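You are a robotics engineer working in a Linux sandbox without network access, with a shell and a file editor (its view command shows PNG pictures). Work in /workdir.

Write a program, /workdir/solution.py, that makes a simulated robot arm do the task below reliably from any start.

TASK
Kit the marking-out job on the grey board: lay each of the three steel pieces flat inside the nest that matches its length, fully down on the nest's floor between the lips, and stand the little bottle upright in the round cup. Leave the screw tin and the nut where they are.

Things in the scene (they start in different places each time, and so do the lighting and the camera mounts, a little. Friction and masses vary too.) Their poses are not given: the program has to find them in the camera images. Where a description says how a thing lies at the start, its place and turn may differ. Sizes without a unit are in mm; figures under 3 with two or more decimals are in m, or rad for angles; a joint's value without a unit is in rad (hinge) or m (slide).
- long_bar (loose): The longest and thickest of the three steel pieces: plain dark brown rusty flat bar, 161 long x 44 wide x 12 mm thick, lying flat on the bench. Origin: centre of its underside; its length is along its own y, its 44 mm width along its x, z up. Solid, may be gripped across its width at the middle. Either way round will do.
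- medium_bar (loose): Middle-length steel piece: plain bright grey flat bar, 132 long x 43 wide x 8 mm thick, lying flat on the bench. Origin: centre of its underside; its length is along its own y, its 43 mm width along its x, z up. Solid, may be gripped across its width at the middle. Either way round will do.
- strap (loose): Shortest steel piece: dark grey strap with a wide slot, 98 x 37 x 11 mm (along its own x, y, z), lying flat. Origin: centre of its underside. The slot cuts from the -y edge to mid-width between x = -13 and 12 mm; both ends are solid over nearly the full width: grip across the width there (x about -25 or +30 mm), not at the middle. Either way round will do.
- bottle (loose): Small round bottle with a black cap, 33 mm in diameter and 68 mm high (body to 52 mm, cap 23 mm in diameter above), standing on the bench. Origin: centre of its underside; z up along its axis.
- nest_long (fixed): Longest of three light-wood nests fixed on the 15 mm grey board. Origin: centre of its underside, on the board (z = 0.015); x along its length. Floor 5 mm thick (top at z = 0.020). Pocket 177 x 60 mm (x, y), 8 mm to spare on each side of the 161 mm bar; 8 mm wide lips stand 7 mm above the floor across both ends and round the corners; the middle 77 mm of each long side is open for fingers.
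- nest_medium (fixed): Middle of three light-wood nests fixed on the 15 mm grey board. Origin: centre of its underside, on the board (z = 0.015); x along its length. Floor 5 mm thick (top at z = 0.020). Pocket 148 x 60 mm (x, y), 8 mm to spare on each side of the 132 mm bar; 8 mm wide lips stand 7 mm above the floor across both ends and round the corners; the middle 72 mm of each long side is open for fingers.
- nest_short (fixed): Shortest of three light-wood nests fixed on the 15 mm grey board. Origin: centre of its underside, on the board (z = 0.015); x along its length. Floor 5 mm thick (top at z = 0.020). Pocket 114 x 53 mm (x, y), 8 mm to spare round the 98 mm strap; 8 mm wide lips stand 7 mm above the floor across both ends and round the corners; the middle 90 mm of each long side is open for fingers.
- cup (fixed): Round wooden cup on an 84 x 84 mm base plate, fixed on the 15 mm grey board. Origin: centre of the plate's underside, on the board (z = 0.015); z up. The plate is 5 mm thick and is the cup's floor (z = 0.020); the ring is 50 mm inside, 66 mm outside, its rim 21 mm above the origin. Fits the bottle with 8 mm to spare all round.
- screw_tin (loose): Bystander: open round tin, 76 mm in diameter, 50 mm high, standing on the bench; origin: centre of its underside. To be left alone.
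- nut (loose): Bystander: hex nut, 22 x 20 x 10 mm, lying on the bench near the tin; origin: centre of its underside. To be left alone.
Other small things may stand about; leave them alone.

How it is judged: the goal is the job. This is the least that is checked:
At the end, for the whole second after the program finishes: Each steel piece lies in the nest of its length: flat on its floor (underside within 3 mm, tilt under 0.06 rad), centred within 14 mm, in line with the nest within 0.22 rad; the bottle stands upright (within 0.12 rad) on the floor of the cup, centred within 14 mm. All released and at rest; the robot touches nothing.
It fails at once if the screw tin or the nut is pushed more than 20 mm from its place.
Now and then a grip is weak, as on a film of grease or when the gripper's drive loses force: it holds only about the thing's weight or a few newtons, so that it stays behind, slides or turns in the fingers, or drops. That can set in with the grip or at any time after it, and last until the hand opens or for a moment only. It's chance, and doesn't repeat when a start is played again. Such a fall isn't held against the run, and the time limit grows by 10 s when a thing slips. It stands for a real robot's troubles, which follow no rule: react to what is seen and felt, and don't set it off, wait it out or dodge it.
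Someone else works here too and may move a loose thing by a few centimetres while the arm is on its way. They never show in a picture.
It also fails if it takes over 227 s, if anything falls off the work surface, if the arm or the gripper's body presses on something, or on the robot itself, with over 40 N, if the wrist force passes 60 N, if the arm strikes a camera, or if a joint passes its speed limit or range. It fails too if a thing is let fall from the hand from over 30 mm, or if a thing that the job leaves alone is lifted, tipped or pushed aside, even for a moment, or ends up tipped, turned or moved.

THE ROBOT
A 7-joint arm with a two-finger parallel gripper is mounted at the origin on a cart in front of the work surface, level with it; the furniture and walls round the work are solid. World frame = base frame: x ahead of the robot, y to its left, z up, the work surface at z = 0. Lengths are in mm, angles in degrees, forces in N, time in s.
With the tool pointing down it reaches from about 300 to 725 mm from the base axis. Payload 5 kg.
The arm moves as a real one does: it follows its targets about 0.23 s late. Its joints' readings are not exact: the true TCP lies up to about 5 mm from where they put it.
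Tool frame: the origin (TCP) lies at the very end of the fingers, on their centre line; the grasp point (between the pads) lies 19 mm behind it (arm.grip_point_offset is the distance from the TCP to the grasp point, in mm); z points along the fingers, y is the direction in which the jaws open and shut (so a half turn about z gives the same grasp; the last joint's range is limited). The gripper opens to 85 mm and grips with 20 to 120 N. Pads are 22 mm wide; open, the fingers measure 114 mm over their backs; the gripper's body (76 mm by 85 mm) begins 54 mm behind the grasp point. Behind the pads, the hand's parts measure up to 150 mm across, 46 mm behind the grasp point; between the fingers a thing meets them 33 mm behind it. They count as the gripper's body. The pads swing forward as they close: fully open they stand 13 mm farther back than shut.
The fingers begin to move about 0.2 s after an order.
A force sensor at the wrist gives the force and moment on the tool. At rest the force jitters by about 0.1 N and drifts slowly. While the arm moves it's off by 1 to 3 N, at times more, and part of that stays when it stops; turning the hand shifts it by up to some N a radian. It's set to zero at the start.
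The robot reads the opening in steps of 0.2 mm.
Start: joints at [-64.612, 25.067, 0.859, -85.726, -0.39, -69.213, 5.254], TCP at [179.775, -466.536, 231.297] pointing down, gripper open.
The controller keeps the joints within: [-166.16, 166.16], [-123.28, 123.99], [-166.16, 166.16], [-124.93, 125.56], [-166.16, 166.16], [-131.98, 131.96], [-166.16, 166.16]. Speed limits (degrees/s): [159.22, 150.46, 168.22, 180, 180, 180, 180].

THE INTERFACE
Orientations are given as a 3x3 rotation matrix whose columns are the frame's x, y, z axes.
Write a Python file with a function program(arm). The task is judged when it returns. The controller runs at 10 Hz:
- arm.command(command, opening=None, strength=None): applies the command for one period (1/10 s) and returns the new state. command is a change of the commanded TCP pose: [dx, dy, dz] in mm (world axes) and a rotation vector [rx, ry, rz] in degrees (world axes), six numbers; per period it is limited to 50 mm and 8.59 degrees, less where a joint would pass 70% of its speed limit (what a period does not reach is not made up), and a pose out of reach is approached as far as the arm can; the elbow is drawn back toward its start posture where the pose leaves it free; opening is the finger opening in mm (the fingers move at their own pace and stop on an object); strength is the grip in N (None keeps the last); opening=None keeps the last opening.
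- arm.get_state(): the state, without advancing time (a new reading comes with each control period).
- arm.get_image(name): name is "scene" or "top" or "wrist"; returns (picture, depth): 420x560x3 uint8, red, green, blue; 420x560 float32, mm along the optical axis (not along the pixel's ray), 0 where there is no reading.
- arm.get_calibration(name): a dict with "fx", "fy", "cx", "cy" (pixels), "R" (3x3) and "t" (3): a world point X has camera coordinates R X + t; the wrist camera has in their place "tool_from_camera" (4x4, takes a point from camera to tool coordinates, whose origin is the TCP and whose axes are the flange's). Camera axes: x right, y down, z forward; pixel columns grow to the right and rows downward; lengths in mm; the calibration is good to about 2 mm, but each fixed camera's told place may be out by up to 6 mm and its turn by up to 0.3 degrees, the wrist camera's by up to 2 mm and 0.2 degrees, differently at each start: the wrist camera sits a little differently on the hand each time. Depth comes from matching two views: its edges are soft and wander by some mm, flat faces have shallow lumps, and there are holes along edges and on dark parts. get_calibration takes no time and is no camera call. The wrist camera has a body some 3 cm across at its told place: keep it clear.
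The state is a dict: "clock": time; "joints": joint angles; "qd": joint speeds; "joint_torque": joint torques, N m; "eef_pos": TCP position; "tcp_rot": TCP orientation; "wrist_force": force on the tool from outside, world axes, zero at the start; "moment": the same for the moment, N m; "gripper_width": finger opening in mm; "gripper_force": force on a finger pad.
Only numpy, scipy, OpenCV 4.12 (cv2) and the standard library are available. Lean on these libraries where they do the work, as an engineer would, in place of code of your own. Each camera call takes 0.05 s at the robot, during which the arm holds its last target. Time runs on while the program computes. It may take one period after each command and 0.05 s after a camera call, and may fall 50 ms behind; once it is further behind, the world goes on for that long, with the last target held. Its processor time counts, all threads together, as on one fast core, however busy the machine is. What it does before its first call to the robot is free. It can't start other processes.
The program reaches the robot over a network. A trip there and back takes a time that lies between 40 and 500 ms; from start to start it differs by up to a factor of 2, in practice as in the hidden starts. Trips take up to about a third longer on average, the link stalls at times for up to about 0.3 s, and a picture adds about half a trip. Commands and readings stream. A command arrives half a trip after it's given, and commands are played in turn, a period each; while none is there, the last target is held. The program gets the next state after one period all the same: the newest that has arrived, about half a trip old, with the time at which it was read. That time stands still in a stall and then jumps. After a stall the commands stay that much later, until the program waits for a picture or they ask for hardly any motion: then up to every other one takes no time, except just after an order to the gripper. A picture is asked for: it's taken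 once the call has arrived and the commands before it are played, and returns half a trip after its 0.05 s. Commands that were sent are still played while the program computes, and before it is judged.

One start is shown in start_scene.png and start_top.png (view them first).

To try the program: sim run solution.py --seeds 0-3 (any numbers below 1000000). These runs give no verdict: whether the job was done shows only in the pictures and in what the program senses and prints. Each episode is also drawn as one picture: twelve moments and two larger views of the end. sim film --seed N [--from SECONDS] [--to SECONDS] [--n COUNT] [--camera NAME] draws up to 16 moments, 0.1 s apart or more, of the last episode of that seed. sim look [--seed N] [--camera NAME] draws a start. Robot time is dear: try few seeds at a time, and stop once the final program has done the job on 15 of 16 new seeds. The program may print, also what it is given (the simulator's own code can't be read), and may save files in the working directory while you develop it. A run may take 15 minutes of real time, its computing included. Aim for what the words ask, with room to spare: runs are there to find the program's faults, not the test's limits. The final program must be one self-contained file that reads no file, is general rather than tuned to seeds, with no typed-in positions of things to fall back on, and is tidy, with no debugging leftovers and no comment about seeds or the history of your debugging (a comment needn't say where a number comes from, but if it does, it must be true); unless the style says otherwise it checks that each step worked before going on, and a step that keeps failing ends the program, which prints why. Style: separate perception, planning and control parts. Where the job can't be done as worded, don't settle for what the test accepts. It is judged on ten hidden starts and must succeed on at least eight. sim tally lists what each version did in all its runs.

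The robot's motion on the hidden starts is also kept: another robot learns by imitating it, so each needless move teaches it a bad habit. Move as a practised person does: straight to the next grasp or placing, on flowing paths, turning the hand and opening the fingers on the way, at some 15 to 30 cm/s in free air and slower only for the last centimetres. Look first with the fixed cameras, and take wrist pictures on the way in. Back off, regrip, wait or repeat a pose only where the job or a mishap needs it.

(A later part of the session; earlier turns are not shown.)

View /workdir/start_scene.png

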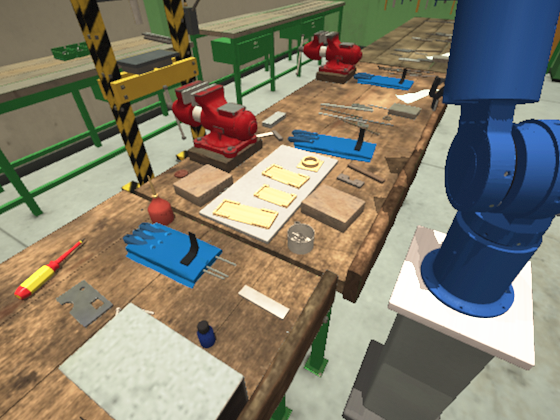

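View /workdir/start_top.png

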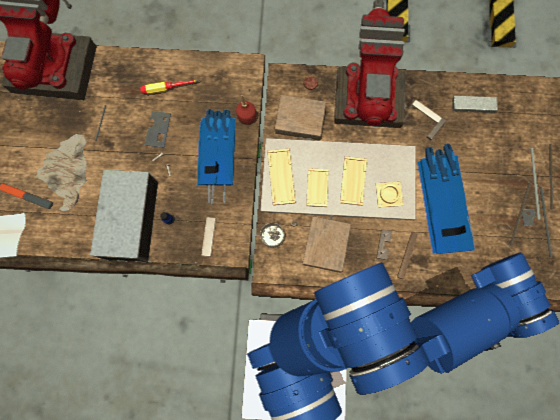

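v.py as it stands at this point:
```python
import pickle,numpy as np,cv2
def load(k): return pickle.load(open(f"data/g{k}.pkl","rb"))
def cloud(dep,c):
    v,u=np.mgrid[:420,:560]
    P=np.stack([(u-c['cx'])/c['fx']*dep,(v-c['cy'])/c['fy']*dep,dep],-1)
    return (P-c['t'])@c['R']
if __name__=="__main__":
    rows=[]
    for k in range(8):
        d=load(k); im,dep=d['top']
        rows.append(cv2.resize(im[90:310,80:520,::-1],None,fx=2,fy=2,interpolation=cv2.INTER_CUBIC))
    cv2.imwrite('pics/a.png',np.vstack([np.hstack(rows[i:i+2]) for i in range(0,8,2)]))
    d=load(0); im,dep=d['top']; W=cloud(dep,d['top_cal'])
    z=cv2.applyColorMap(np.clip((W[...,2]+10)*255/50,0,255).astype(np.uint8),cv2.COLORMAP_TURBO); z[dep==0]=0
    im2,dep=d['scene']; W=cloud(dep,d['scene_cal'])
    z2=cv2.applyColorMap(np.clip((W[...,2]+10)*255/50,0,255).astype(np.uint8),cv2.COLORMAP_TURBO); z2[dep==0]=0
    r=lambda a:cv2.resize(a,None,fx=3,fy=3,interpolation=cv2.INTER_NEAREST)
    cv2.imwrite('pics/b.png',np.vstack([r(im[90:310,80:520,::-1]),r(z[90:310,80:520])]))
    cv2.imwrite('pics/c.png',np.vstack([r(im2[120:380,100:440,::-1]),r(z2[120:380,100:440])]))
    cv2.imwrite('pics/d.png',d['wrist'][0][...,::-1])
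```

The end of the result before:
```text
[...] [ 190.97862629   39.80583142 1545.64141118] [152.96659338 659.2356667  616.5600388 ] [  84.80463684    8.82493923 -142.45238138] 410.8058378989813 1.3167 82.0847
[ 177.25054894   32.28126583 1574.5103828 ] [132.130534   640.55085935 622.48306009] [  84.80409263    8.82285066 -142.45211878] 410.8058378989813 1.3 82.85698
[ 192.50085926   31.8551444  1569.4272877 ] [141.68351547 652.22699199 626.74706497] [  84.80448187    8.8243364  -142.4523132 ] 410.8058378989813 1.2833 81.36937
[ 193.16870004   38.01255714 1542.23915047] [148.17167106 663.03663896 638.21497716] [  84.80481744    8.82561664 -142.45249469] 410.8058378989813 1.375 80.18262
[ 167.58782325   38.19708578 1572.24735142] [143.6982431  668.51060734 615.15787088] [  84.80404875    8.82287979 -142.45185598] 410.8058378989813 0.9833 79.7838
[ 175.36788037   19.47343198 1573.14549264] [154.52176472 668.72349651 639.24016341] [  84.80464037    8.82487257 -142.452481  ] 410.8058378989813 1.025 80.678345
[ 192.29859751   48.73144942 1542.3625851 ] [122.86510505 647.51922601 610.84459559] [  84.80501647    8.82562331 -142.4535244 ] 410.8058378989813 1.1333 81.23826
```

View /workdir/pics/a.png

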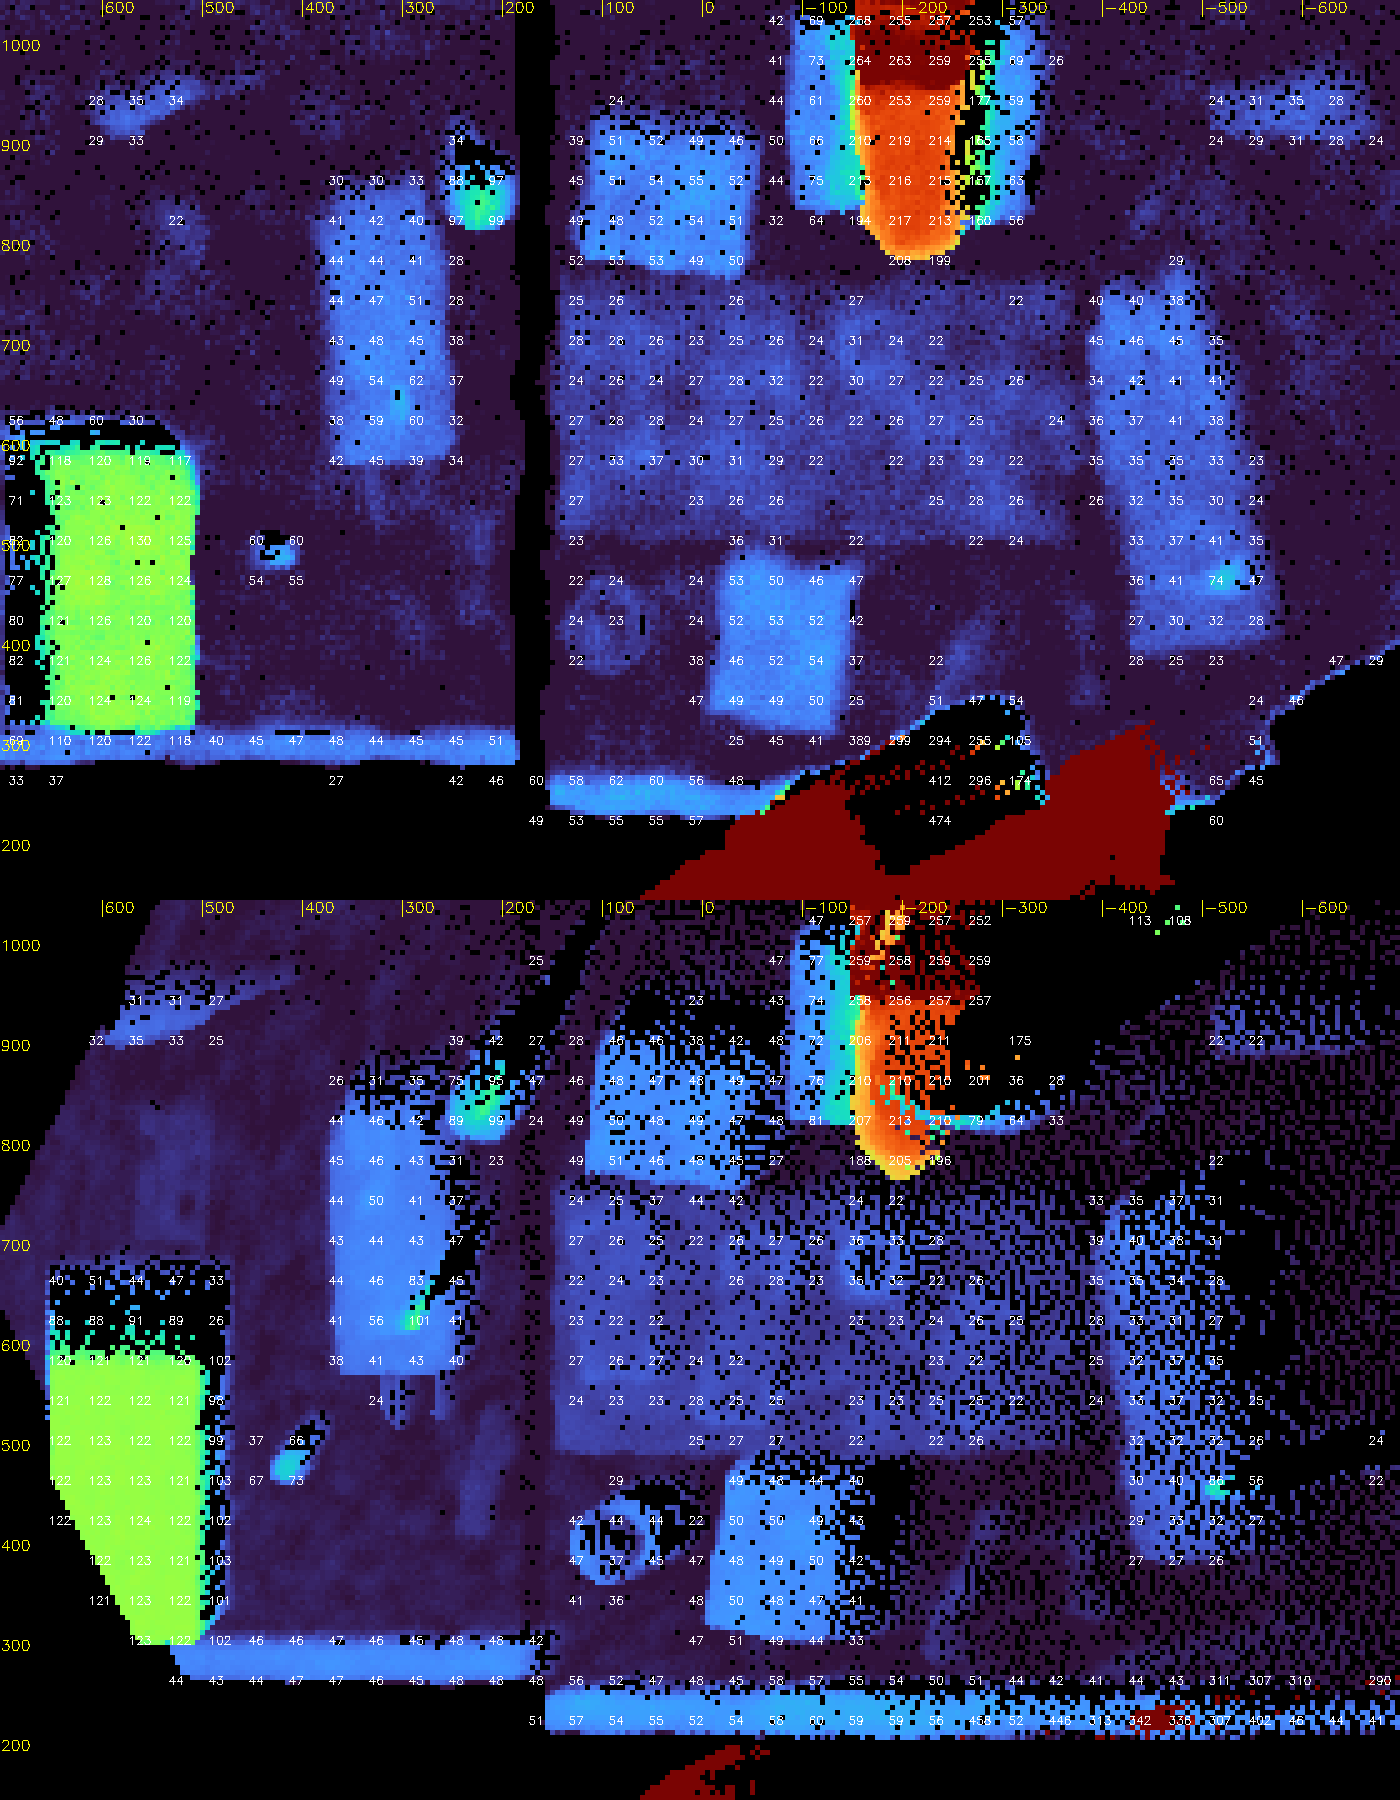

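```bash
cd /workdir; cat > ex.py <<'E'
import numpy as np, pickle
from scipy.spatial.transform import Rotation as Ro
def down(yaw,pitch=0):
    return Ro.from_euler('z',yaw,degrees=True)*Ro.from_euler('y',-pitch,degrees=True)*Ro.from_euler('x',180,degrees=True)
def program(arm):
    log=[];pics=[]
    s=arm.get_state(); P=[s['eef_pos'].copy(),Ro.from_matrix(s['tcp_rot'])]
    def step(p,R,**k):
        s=arm.command(np.r_[p-P[0],(R*P[1].inv()).as_rotvec(degrees=True)],**k); P[0]=p;P[1]=R
        log.append((p,R.as_matrix(),s)); return s
    def mv(p,R=None,v=200,**k):
        p=np.array(p,float); p0,R0=P; R=R or R0; rv=(R*R0.inv()).as_rotvec(degrees=True)
        n=int(max(np.linalg.norm(p-p0)/v*15,np.linalg.norm(rv)/4,4))+1
        for i in range(1,n+1):
            a=i/n;a=a*a*(3-2*a); step(p0+a*(p-p0),Ro.from_rotvec(rv*a,degrees=True)*R0,**k)
    def wait(n,**k):
        for i in range(n): s=step(*P,**k)
        return s
    def pic(name,cam='wrist'):
        a=arm.get_state(); im=arm.get_image(cam); s=arm.get_state(); pics.append((name,im,a,s,len(log)))
        print(name,a['clock'],s['clock'],(s['eef_pos']-P[0]).round(1),s['joints'].round(0),s['gripper_width'],s['wrist_force'].round(1))
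    def look(name,p,R,**k):
        mv(p,R,**k); pic(name+'0'); wait(5); pic(name)
    def touch(z):
        f0=wait(3)['wrist_force'][2]
        while P[0][2]>z:
            s=step(P[0]-[0,0,.5],P[1])
            if s['wrist_force'][2]-f0>4: break
        s=wait(5); print('touch',P[0][2],s['eef_pos'][2],s['wrist_force'][2]-f0,len(log))
    try:
        look('strap',[387,-387,110],down(0),opening=60)
        look('long',[363,-256,110],down(-19.6))
        mv([363,-256,60]);pic('long60')
        mv([363,-256,4],v=60); touch(-14); mv(P[0]+[0,0,8]); wait(12,opening=0,strength=60); pic('grip')
        mv([363,-256,110]);wait(3);pic('held')
        look('nestlong',[636,-48,110],down(-10))
        mv([636,-48,30],v=80); wait(3);pic('low'); touch(12); wait(8,opening=55); mv([636,-48,120]); pic('placed')
        look('cup',[690,-175,130],down(60))
        mv([600,-100,130],down(20))
        look('nestmed',[666,87,110],down(4,10))
        look('med',[488,217,110],down(-13))
        look('bottle',[493,415,140],down(0),opening=85)
        pic('top','top')
    finally:
        pickle.dump((log,pics,arm.get_calibration('wrist')),open('data/ex0.pkl','wb'))
E
time sim run ex.py --seeds 0; ls pics
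```

```text
seed 0: stopped at 12.07 s: the force at the wrist passed 60 N (12.07 s, 0.06 s of it while the program computed)
  peaks (forces smoothed over 0.04 s; joint_speed as a share of its limit): {'wrist_N': 61.22, 'joint_speed': 0.19}
  printed:
    strap0 1.725 2.3583 [-0.1  0.8  1. ] [-50.  35.  14. -90. -10. -56. -33.] 60.065 [-1.3 -0.1 -0.4]
    strap 2.8583 3.4417 [ 0.1 -0.7  0.5] [-48.  36.  12. -90.  -8. -55. -34.] 60.065 [-1.1 -0.4 -0.1]
    long0 4.4417 5.0083 [ 1.1 -3.1 -0.4] [ -31.   28.    1. -106.   -1.  -47.  -11.] 60.065 [-0.8 -0.2 -0.2]
    long 5.5167 6.0917 [-1.2  0.3  0.9] [ -30.   27.   -0. -106.    0.  -46.  -10.] 60.065 [-0.8 -0.3 -0.2]
    long60 6.5833 7.15 [-0.6  0.   2.9] [ -29.   33.   -1. -108.    1.  -40.  -11.] 60.065 [-1.   0.1 -0.1]
seed 0 drawn, picture: /workdir/pics/film_9_0.png
1 run
a.png
b.png
c.png
d.png
film_9_0.png

real	0m37.751s
user	0m0.045s
sys	0m0.026s
```

```bash
cd /workdir; ls data; cat > l.py <<'E'
import pickle,numpy as np,cv2
np.set_printoptions(suppress=True,linewidth=200)
log,pics,cal=pickle.load(open('data/ex0.pkl','rb'))
for p,R,s in log: print(round(s['clock'],2),p.round(1),s['eef_pos'].round(1),s['wrist_force'].round(1),s['gripper_width'])
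ims=[]
for n,(im,dep),a,s,k in pics:
    T=cal['tool_from_camera'];v,u=np.mgrid[:420,:560]
    P=np.stack([(u-cal['cx'])/cal['fx']*dep,(v-cal['cy'])/cal['fy']*dep,dep],-1)
    W=(P@T[:3,:3].T+T[:3,3])@s['tcp_rot'].T+s['eef_pos']
    z=cv2.applyColorMap(np.clip((W[...,2]+10)*255/40,0,255).astype(np.uint8),cv2.COLORMAP_TURBO); z[dep==0]=0
    print(n,np.median(W[...,2][(dep>0)&(abs(W[...,2])<7)]))
    if n in('strap','long','long60'): ims.append(np.hstack([im[...,::-1],z]))
cv2.imwrite('pics/a.png',np.vstack(ims))
E
python3 l.py
```

View /workdir/pics/film_9_0.png

```text
g0.pkl
g1.pkl
g2.pkl
g3.pkl
g4.pkl
g5.pkl
g6.pkl
g7.pkl
Traceback (most recent call last):
  File "/workdir/l.py", line 3, in <module>
    log,pics,cal=pickle.load(open('data/ex0.pkl','rb'))
                             ~~~~^^^^^^^^^^^^^^^^^^^^^
FileNotFoundError: [Errno 2] No such file or directory: 'data/ex0.pkl'
```

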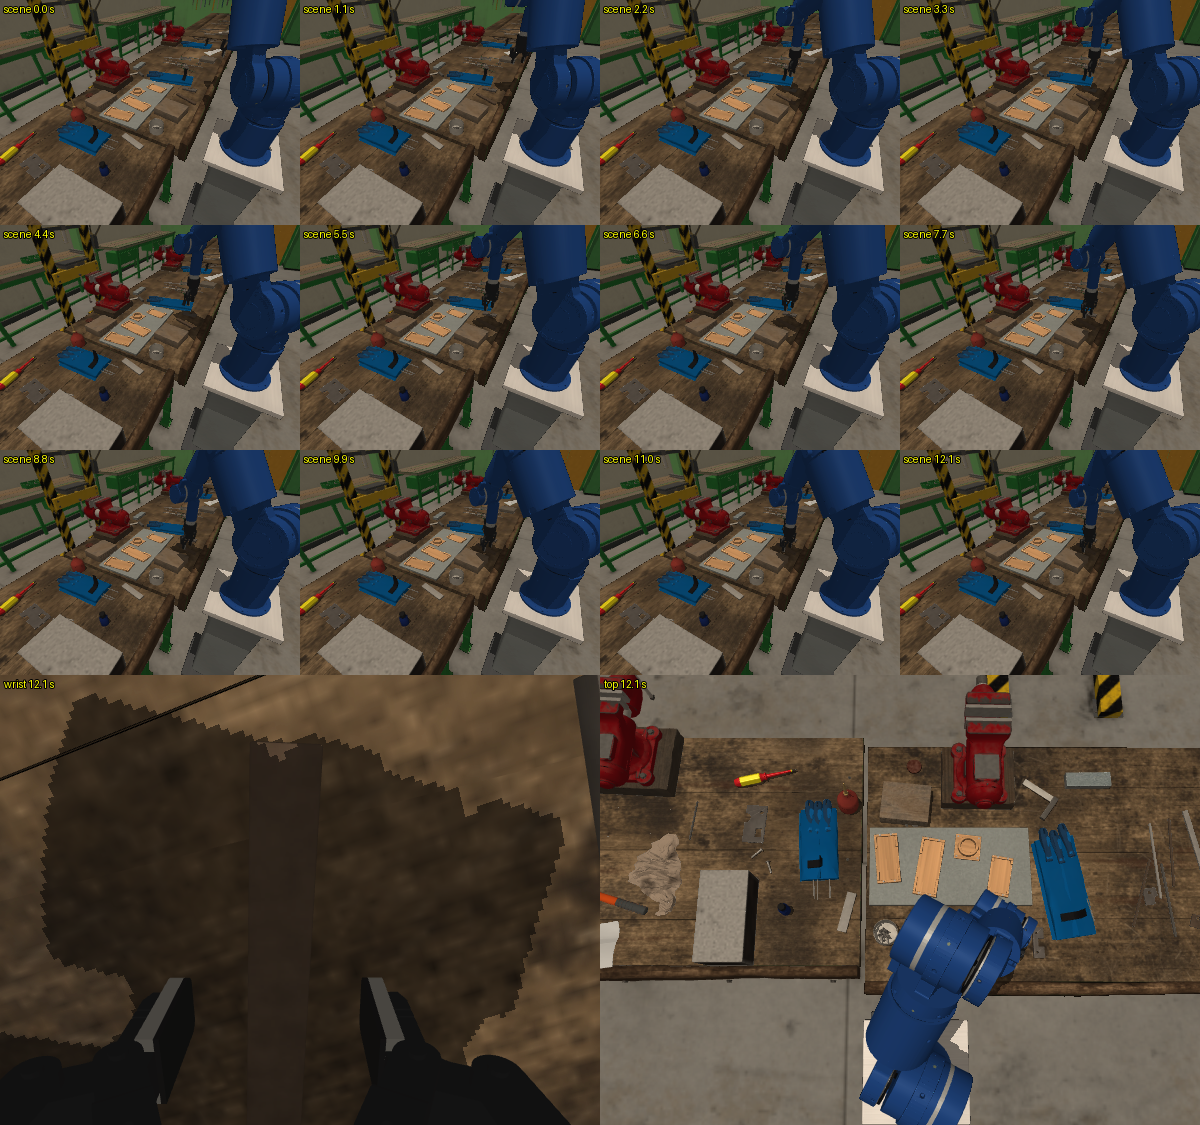

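```bash
cd /workdir; python3 - <<'E'
s=open('ex.py').read()
s=s.replace("pics.append((name,im,a,s,len(log)))","pics.append((name,im,a,s,len(log))); pickle.dump(pics[-1],open(f'data/p_{len(pics):02d}.pkl','wb')); pickle.dump(log,open('data/log.pkl','wb'))")
s=s.replace("[0,0,.5]","[0,0,.12]").replace(">4: break",">2: break").replace("s=wait(5); print('touch'","s=wait(2); print('touch'")
s=s.replace("mv([363,-256,4],v=60); touch(-14); mv(P[0]+[0,0,8])","mv([363,-256,-2],v=60); touch(-14); mv(P[0]+[0,0,7.5]); z0=P[0][2]")
s=s.replace("mv([636,-48,30],v=80); wait(3);pic('low'); touch(12); wait(8","mv([636,-48,z0+27],v=80); wait(3);pic('low'); touch(12); mv(P[0]+[0,0,1]); wait(8")
open('ex.py','w').write(s)
E
time sim run ex.py --seeds 0; python3 l.py > l.txt; tail -22 l.txt
```

```text
seed 0: ran (46.3 s, 0.2 s of it while the program computed)
  peaks (forces smoothed over 0.04 s; joint_speed as a share of its limit): {'wrist_N': 23.46, 'joint_speed': 0.34}
  printed:
    strap0 1.725 2.3 [-0.9  0.6  1.5] [-50.  35.  14. -90. -10. -56. -32.] 60.065 [-1.4  0.1 -0. ]
    strap 2.8 3.5333 [ 0.2 -0.5  0.5] [-48.  36.  12. -90.  -8. -55. -34.] 60.065 [-1.  -0.2 -0.1]
    long0 4.5167 5.1083 [ 1.1 -2.9 -0.4] [ -31.   28.    1. -106.   -1.  -47.  -10.] 60.065 [-1.4 -0.1 -0.1]
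    long 5.6167 6.2 [-1.2  0.4  0.9] [ -30.   27.   -0. -106.    0.  -46.  -10.] 60.065 [-0.8 -0.1 -0.1]
    long60 6.7 7.2667 [-0.5 -0.   2.7] [ -29.   33.   -1. -108.    1.  -40.  -11.] 60.065 [-1.3  0.1 -0.6]
    touch -7.640000000000005 -6.425153707890863 11.23612884645577 112
    grip 15.7667 16.35 [ 0.4 -0.1  0.6] [ -27.   41.   -4. -108.    5.  -31.  -15.] 18.245 [-1.1 -0.1 -2.4]
    held 17.5417 18.125 [-0.8 -0.2 -0.6] [ -26.   29.   -5. -104.    4.  -47.  -13.] 18.245 [-0.9  0.  -3. ]
    nestlong0 20.7083 21.3 [-1.2 -1.2  0.3] [ -5.  48.   8. -66.  -6. -66.  13.] 18.245 [-1.1  0.3 -3. ]
    nestlong 21.8 22.3667 [0.3 0.2 0.5] [ -5.  48.   8. -66.  -7. -67.  14.] 18.245 [-1.   0.3 -2.7]
    low 24.2667 24.85 [ 0.2 -0.4  0.9] [ -4.  54.   7. -69.  -7. -57.  14.] 18.245 [-1.3 -0.1 -2.8]
    touch 24.819999999999983 26.009503924251803 2.1894600111092104 213
    placed 29.1583 29.7417 [ 0.4 -0.3 -2.1] [ -5.  47.   8. -66.  -7. -67.  14.] 54.94 [-0.6  0.1  0.1]
    cup0 31.55 32.225 [0.9 0.3 4.8] [-20.  56.  26. -45. -21. -82. -61.] 54.94 [-1.4 -1.4  0.1]
    cup 32.7333 33.3083 [ 0.2 -0.6  0.5] [-20.  56.  24. -44. -20. -82. -63.] 54.94 [-1.  -1.2  0. ]
    nestmed0 35.9167 36.4917 [-1.9 -1.4  2. ] [ 11.  46.   2. -72.  -3. -52.   9.] 54.94 [-1.3 -0.4 -0.3]
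    nestmed 36.9917 37.575 [0.8 0.5 0.7] [ 11.  46.   2. -72.  -4. -52.  10.] 54.94 [-1.2 -0.6 -0.2]
    med0 39.275 39.8667 [ 2.6 -1.1  0.6] [ 30.  38.  -2. -87.   2. -55.  40.] 54.94 [-1.1 -0.2  0.1]
    med 40.3583 40.95 [-0.8  0.7  0.6] [ 30.  38.  -2. -88.   1. -55.  41.] 54.94 [-1.4 -0.1 -0. ]
    bottle0 42.5417 43.125 [-0.4 -2.2 -0.2] [ 39.  47.   9. -63.  -7. -71.  48.] 85.075 [-1.2  0.  -0.1]
    bottle 43.6167 44.1917 [-0.1 -0.1  0.5] [ 39.  47.   9. -62.  -7. -71.  48.] 85.075 [-1.1 -0.3 -0.1]
    top 44.1917 44.7667 [-0.1 -0.   0.5] [ 39.  47.   9. -62.  -7. -71.  48.] 85.075 [-1.3 -0.3  0.1]
seed 0 drawn, picture: /workdir/pics/film_10_0.png
1 run
43.52 [493. 415. 140.] [493.2 414.3 140.7] [-1.2 -0.3 -0.1] 85.075
43.62 [493. 415. 140.] [493.1 414.4 140.6] [-1.  -0.4  0.1] 85.075
strap0 -5.211692133882202
strap -0.028121694064068947
long0 0.8891528753389082
long 0.3964530225078349
long60 -4.96183193386409
grip -0.500815525551483
held 0.7320962947559693
nestlong0 0.9986684176745229
nestlong 0.30653279086942575
low nan
placed 3.4387597188857413
cup0 -1.7786811924362667
cup -1.162512817334374
nestmed0 -2.7856608223977446
nestmed -0.9127234478267781
med0 -0.04685300983582863
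med -0.17208067051379317
bottle0 1.4366265579261324
bottle 0.0017473116243849063
top nan

real	1m41.493s
user	0m0.035s
sys	0m0.015s
numpy/_core/fromnumeric.py:3860: RuntimeWarning: Mean of empty slice.
  return _methods._mean(a, axis=axis, dtype=dtype,
numpy/_core/_methods.py:144: RuntimeWarning: invalid value encountered in scalar divide
  ret = ret.dtype.type(ret / rcount)
```

```bash
cd /workdir; sed -n '1,42p;100,150p;200,228p' l.txt; cat > l2.py <<'E'
import pickle,numpy as np,cv2
log,pics,cal=pickle.load(open('data/ex0.pkl','rb'))
ims=[]
for n,(im,dep),a,s,k in pics:
    T=cal['tool_from_camera'];v,u=np.mgrid[:420,:560]
    P=np.stack([(u-cal['cx'])/cal['fx']*dep,(v-cal['cy'])/cal['fy']*dep,dep],-1)
    W=(P@T[:3,:3].T+T[:3,3])@s['tcp_rot'].T+s['eef_pos']
    z=cv2.applyColorMap(np.clip((W[...,2]+5)*255/40,0,255).astype(np.uint8),cv2.COLORMAP_TURBO); z[dep==0]=0
    if n in('strap','long','long60','grip','held','nestlong','placed','cup','nestmed','med','bottle','low'): ims.append(np.hstack([im[...,::-1],z]))
cv2.imwrite('pics/a.png',np.vstack([np.hstack(ims[i:i+2]) for i in (0,2,4)]))
cv2.imwrite('pics/b.png',np.vstack([np.hstack(ims[i:i+2]) for i in (6,8,10)]))
E
python3 l2.py
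```

View /workdir/pics/a.png

View /workdir/pics/b.png

```text
0.0 [ 181.4 -465.5  229.8] [ 179.7 -466.2  230.8] [0. 0. 0.] 85.48499999999999
0.03 [ 186.1 -463.7  227. ] [ 179.7 -466.2  230.8] [ 0.2  0.1 -0.1] 85.48499999999999
0.12 [ 193.6 -460.9  222.7] [ 179.7 -466.2  230.8] [ 0.1 -0.1  0.1] 85.48499999999999
0.23 [ 203.4 -457.1  217. ] [ 179.7 -466.2  230.8] [-0.  -0.  -0.1] 85.48499999999999
0.33 [ 215.2 -452.6  210.1] [ 179.6 -466.2  230.8] [-0.   0.2  0. ] 85.48499999999999
0.43 [ 228.7 -447.5  202.3] [ 179.7 -466.2  230.8] [-0.3 -0.2  0. ] 78.72
0.53 [ 243.4 -441.9  193.7] [ 182.1 -466.8  230.5] [-0.4 -0.3 -0.5] 66.21499999999999
0.62 [ 259.  -435.9  184.6] [ 188.4 -465.   227.5] [-1.   0.  -0.2] 60.065
0.72 [ 275.2 -429.7  175.2] [ 198.  -460.5  222.9] [-0.8 -0.5 -0.3] 60.065
0.82 [ 291.5 -423.5  165.6] [ 208.8 -456.6  218.2] [-1.  -0.2  0.3] 60.065
0.93 [ 307.7 -417.3  156.2] [ 220.6 -452.4  211.8] [-0.6 -0.3 -0.6] 60.065
1.03 [ 323.3 -411.3  147.1] [ 235.1 -447.   203.2] [-0.4  0.5  0.7] 60.065
1.13 [ 338.  -405.7  138.5] [ 249.9 -441.3  194.6] [-0.2  0.6 -0.2] 60.065
1.23 [ 351.5 -400.6  130.7] [ 264.2 -436.   186.3] [-0.4 -0.   0. ] 60.065
1.32 [ 363.3 -396.1  123.8] [ 280.2 -429.9  177.1] [-1.4  0.1 -0.3] 60.065
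1.43 [ 373.1 -392.3  118.1] [ 297.7 -423.2  167. ] [-0.5 -0.8 -0.2] 60.065
1.52 [ 380.6 -389.4  113.7] [ 312.2 -417.6  158.6] [-1.4  0.3  0.2] 60.065
1.62 [ 385.3 -387.6  111. ] [ 327.5 -411.7  149.8] [-0.8  0.5  0.8] 60.065
1.73 [ 387. -387.  110.] [ 341.3 -405.6  141.1] [-0.6  0.4 -0.4] 60.065
2.41 [ 387. -387.  110.] [ 387.3 -386.2  110.9] [-1.1 -0.4 -0.5] 60.065
2.51 [ 387. -387.  110.] [ 387.8 -386.4  110.9] [-1.5 -0.5 -0.4] 60.065
2.6 [ 387. -387.  110.] [ 388.1 -386.6  110.9] [-1.3 -0.5 -0.1] 60.065
2.69 [ 387. -387.  110.] [ 388.2 -386.5  110.7] [-1.2 -0.4 -0.2] 60.065
2.8 [ 387. -387.  110.] [ 388.4 -386.5  110.6] [-0.9 -0.4 -0.4] 60.065
3.62 [ 386.3 -383.3  110. ] [ 387.3 -387.4  110.5] [-1.1 -0.3 -0.1] 60.065
3.73 [ 384.5 -373.4  110. ] [ 387.3 -387.5  110.6] [-1.5 -0.5 -0.1] 60.065
3.83 [ 381.8 -358.7  110. ] [ 387.2 -387.5  110.6] [-1.5 -0.5 -0.2] 60.065
3.92 [ 378.6 -340.9  110. ] [ 387.2 -387.5  110.6] [-1.3 -0.4 -0.2] 60.065
4.03 [ 375.  -321.5  110. ] [ 387.4 -387.1  110.6] [-1.5 -0.3  0.1] 60.065
4.13 [ 371.4 -302.1  110. ] [ 388.4 -385.8  110.3] [-0.5 -2.1  0.6] 60.065
4.22 [ 368.2 -284.3  110. ] [ 387.2 -380.2  107.8] [-0.4 -1.6  0.4] 60.065
4.33 [ 365.5 -269.6  110. ] [ 382.7 -366.5  105.9] [-1.9 -0.6 -0.5] 60.065
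4.42 [ 363.7 -259.7  110. ] [ 380.4 -351.9  106.9] [-1.6 -0.6 -0.2] 60.065
4.52 [ 363. -256.  110.] [ 378.1 -336.5  107.8] [-1.  -0.5 -0.5] 60.065
5.21 [ 363. -256.  110.] [ 363.8 -257.6  109.8] [-1.  -0.4 -0.2] 60.065
5.32 [ 363. -256.  110.] [ 363.3 -257.3  110. ] [-1.1 -0.4 -0.2] 60.065
5.41 [ 363. -256.  110.] [ 362.9 -257.2  110.1] [-1.1 -0.  -0.1] 60.065
5.52 [ 363. -256.  110.] [ 362.9 -256.9  110.3] [-1.2 -0.4  0.1] 60.065
5.62 [ 363. -256.  110.] [ 363.1 -256.6  110.4] [-1.1 -0.1  0.2] 60.065
6.29 [ 363.  -256.   104.8] [ 362.4 -255.9  111.3] [-1.2 -0.5 -0.1] 60.065
6.39 [ 363.  -256.    92.4] [ 363.4 -256.4  111.7] [-0.8 -0.3  0. ] 60.065
6.48 [ 363.  -256.    77.6] [ 363.7 -256.6  111.9] [-1.  -0.  -0.1] 60.065
12.88 [ 363.  -256.    -6.4] [ 363.  -256.3   -5.2] [-1.   0.2  0.1] 60.065
12.97 [ 363.  -256.    -6.6] [ 362.9 -256.3   -5.4] [-0.9 -0.2  0.1] 60.065
13.07 [ 363.  -256.    -6.7] [ 362.9 -256.2   -5.5] [-0.6  0.   0. ] 60.065
13.17 [ 363.  -256.    -6.8] [ 363.3 -256.5   -5.6] [-0.8  0.   0.2] 60.065
13.28 [ 363.  -256.    -6.9] [ 363.3 -256.5   -5.7] [-0.9 -0.1 -0.3] 60.065
13.37 [ 363. -256.   -7.] [ 363.2 -256.5   -5.8] [-1.1 -0.   0.1] 60.065
13.47 [ 363.  -256.    -7.2] [ 363.2 -256.4   -6. ] [-1.2 -0.2 -0. ] 60.065
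13.57 [ 363.  -256.    -7.3] [ 363.1 -256.4   -6.1] [-1.3 -0.  -0. ] 60.065
13.67 [ 363.  -256.    -7.4] [ 363.1 -256.3   -6.2] [-0.9 -0.1 -0.1] 60.065
13.77 [ 363.  -256.    -7.5] [ 363.  -256.3   -6.3] [-1.1 -0.1  0.2] 60.065
13.87 [ 363.  -256.    -7.6] [ 363.  -256.3   -6.4] [-1.3  0.5  3.9] 60.065
13.96 [ 363.  -256.    -7.6] [ 363.  -256.3   -6.4] [-1.6  1.3  7.7] 60.065
14.07 [ 363.  -256.    -7.6] [ 363.  -256.3   -6.4] [-1.8  2.2 11.3] 60.065
14.17 [ 363.  -256.    -6.9] [ 363.  -256.3   -6.5] [-2.4  3.2 15. ] 60.065
14.27 [ 363. -256.   -5.] [ 363.  -256.3   -6.5] [-3.   3.7 18.8] 60.065
14.38 [ 363.  -256.    -2.8] [ 362.9 -256.4   -6.5] [-3.2  4.7 22. ] 60.065
14.47 [ 363.  -256.    -0.9] [ 363.  -256.4   -6.5] [-3.3  4.9 23. ] 60.065
14.57 [ 363.  -256.    -0.1] [ 363.  -256.3   -6.5] [-3.3  4.7 20.7] 60.065
14.67 [ 363.  -256.    -0.1] [ 363.  -256.3   -6.5] [-3.3  4.3 16.8] 60.065
14.77 [ 363.  -256.    -0.1] [ 363.  -256.3   -6.4] [-3.   4.3 10.5] 60.065
14.87 [ 363.  -256.    -0.1] [ 363.1 -256.4   -6.4] [-2.1  1.7  1.9] 60.065
14.97 [ 363.  -256.    -0.1] [ 363.2 -256.7   -6. ] [-0.9 -0.4  0. ] 60.065
15.07 [ 363.  -256.    -0.1] [ 362.5 -256.3   -4.1] [-1.2  0.  -0. ] 60.065
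15.17 [ 363.  -256.    -0.1] [ 363.  -256.5   -1.7] [-1.4  0.  -0. ] 55.349999999999994
15.27 [ 363.  -256.    -0.1] [ 363.5 -256.7   -0.3] [-0.9 -0.3  0. ] 40.59
15.37 [ 363.  -256.    -0.1] [ 363.4 -256.6    0.1] [-1.1 -0.1 -0.3] 25.419999999999998
15.47 [ 363.  -256.    -0.1] [ 363.4 -256.9    0.5] [-0.8 -0.5 -0.6] 18.245
15.57 [ 363.  -256.    -0.1] [ 363.4 -256.9    0.5] [-1.1 -0.3 -2.4] 18.245
15.67 [ 363.  -256.    -0.1] [ 363.4 -256.9    0.5] [-1.1 -0.3 -2.7] 18.245
15.77 [ 363.  -256.    -0.1] [ 363.4 -256.8    0.5] [-1.1 -0.7 -0.9] 18.245
16.44 [ 363.  -256.     3.6] [ 362.9 -256.2    0.6] [-1.3 -0.4 -2.8] 18.245
16.55 [ 363.  -256.    13.8] [ 362.8 -256.3    0.6] [-1.2  0.1 -2.6] 18.245
16.64 [ 363.  -256.    28.4] [ 362.8 -256.3    0.6] [-1.1 -0.1 -2.6] 18.245
16.74 [ 363.  -256.    45.8] [ 362.8 -256.2    0.6] [-1.  -0.3 -2.7] 18.245
16.84 [ 363.  -256.    64.1] [ 362.9 -256.3    0.6] [-0.8 -0.1 -2.9] 18.245
16.94 [ 363.  -256.    81.4] [ 361.7 -255.3    2. ] [-1.2 -0.4 -3.9] 18.245
17.05 [ 363.  -256.    96.1] [ 360.9 -254.2    8.7] [-0.9 -0.2 -3.4] 18.245
17.14 [ 363.  -256.   106.2] [ 361.9 -254.6   19.7] [-0.7  0.5 -3.1] 18.245
17.23 [ 363. -256.  110.] [ 362.9 -255.4   33.9] [-0.6 -0.8 -3.1] 18.245
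17.34 [ 363. -256.  110.] [ 363.5 -255.6   52.1] [-0.9 -0.4 -3.5] 18.245
17.44 [ 363. -256.  110.] [ 363.9 -255.7   69.1] [-1.1 -0.6 -3.8] 18.245
17.54 [ 363. -256.  110.] [ 364.4 -255.9   84.9] [-0.8  0.5 -3.2] 18.245
18.23 [ 364.2 -255.1  110. ] [ 362.5 -256.5  110.1] [-1.  -0.5 -2.9] 18.245
18.32 [ 367.6 -252.5  110. ] [ 362.6 -256.6  110.6] [-0.8 -0.4 -2.9] 18.245
18.42 [ 373.1 -248.3  110. ] [ 362.7 -256.6  110.7] [-0.9 -0.2 -3.1] 18.245
18.52 [ 380.4 -242.7  110. ] [ 362.7 -256.7  110.7] [-0.9 -0.3 -2.8] 18.245
18.62 [ 389.4 -235.9  110. ] [ 362.7 -256.7  110.7] [-1.1 -0.2 -2.8] 18.245
18.72 [ 399.9 -227.9  110. ] [ 362.9 -257.   111. ] [-1.  -0.1 -3. ] 18.245
18.82 [ 411.7 -218.9  110. ] [ 364.5 -256.6  111.6] [-1.6  0.1 -3. ] 18.245
18.92 [ 424.6 -209.   110. ] [ 369.7 -253.1  112.4] [-0.9 -0.2 -3. ] 18.245
19.02 [ 438.5 -198.5  110. ] [ 377.2 -247.7  113.6] [-1.1 -0.8 -3.1] 18.245
25.76 [636.  -48.   26.1] [636.  -48.4  27.3] [-1.2  0.  -2.6] 18.245
25.85 [636. -48.  26.] [636.  -48.4  27.2] [-1.2 -0.2 -2.5] 18.245
25.96 [636.  -48.   25.9] [635.9 -48.3  27.1] [-1.3 -0.3 -2.3] 18.245
26.06 [636.  -48.   25.8] [635.9 -48.4  27. ] [-1.5 -0.3 -1.6] 18.245
26.16 [636.  -48.   25.7] [636.4 -48.3  26.8] [-1.  -0.4 -2.3] 18.245
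26.26 [636.  -48.   25.5] [636.3 -48.3  26.8] [-1.  -0.3 -1.7] 18.245
26.35 [636.  -48.   25.4] [636.3 -48.3  26.7] [-0.9 -0.3 -1.6] 18.245
26.45 [636.  -48.   25.3] [636.2 -48.3  26.6] [-1.  -0.3 -1.4] 18.245
26.55 [636.  -48.   25.2] [636.1 -48.4  26.4] [-1.2 -0.1 -1.4] 18.245
26.65 [636.  -48.   25.1] [636.1 -48.5  26.4] [-0.9 -0.3 -1. ] 18.245
26.75 [636.  -48.   24.9] [636.  -48.6  26.2] [-0.9 -0.3 -0.8] 18.245
26.85 [636.  -48.   24.8] [636.1 -48.6  26.1] [-2.  -0.3 -0.6] 18.245
26.92 [636.  -48.   24.8] [636.4 -48.5  26. ] [-1.4 -0.5 -0.5] 18.245
26.92 [636.  -48.   24.8] [636.4 -48.5  26. ] [-1.4 -0.5 -0.5] 18.245
27.16 [636.  -48.   24.9] [636.3 -48.5  25.7] [-1.  -0.6 -0. ] 18.245
27.26 [636.  -48.   25.2] [636.3 -48.5  25.7] [-0.7 -0.4  0.1] 18.245
27.35 [636.  -48.   25.5] [636.3 -48.5  25.6] [-0.6 -0.8  0.2] 18.245
27.45 [636.  -48.   25.7] [636.3 -48.5  25.5] [-0.8 -0.7  0.4] 18.245
27.55 [636.  -48.   25.8] [636.3 -48.5  25.5] [-0.8 -0.6  0.5] 18.245
27.65 [636.  -48.   25.8] [636.3 -48.5  25.5] [-0.6 -0.6  0.5] 18.245
27.76 [636.  -48.   25.8] [636.3 -48.5  25.5] [-0.6 -0.3  0.5] 18.245
27.85 [636.  -48.   25.8] [636.3 -48.5  25.5] [-0.8 -0.5  0.5] 18.245
27.94 [636.  -48.   25.8] [636.3 -48.5  25.5] [-0.6 -0.8  0.5] 18.245
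28.06 [636.  -48.   25.8] [636.3 -48.5  25.5] [-0.4 -0.5  0.6] 18.245
28.15 [636.  -48.   25.8] [636.3 -48.5  25.5] [-1.  -0.3 -0.4] 22.96
28.25 [636.  -48.   25.8] [636.3 -48.5  25.5] [-1.1 -0.4 -0.2] 37.72
28.36 [636.  -48.   25.8] [636.2 -48.5  25.5] [-1.  -0.2  0.1] 53.71
28.45 [636.  -48.   29.9] [636.3 -48.5  25.5] [-1.3 -0.2 -0. ] 54.94
28.56 [636.  -48.   40.5] [636.3 -48.5  25.5] [-1.3 -0.4 -0. ] 54.94
```

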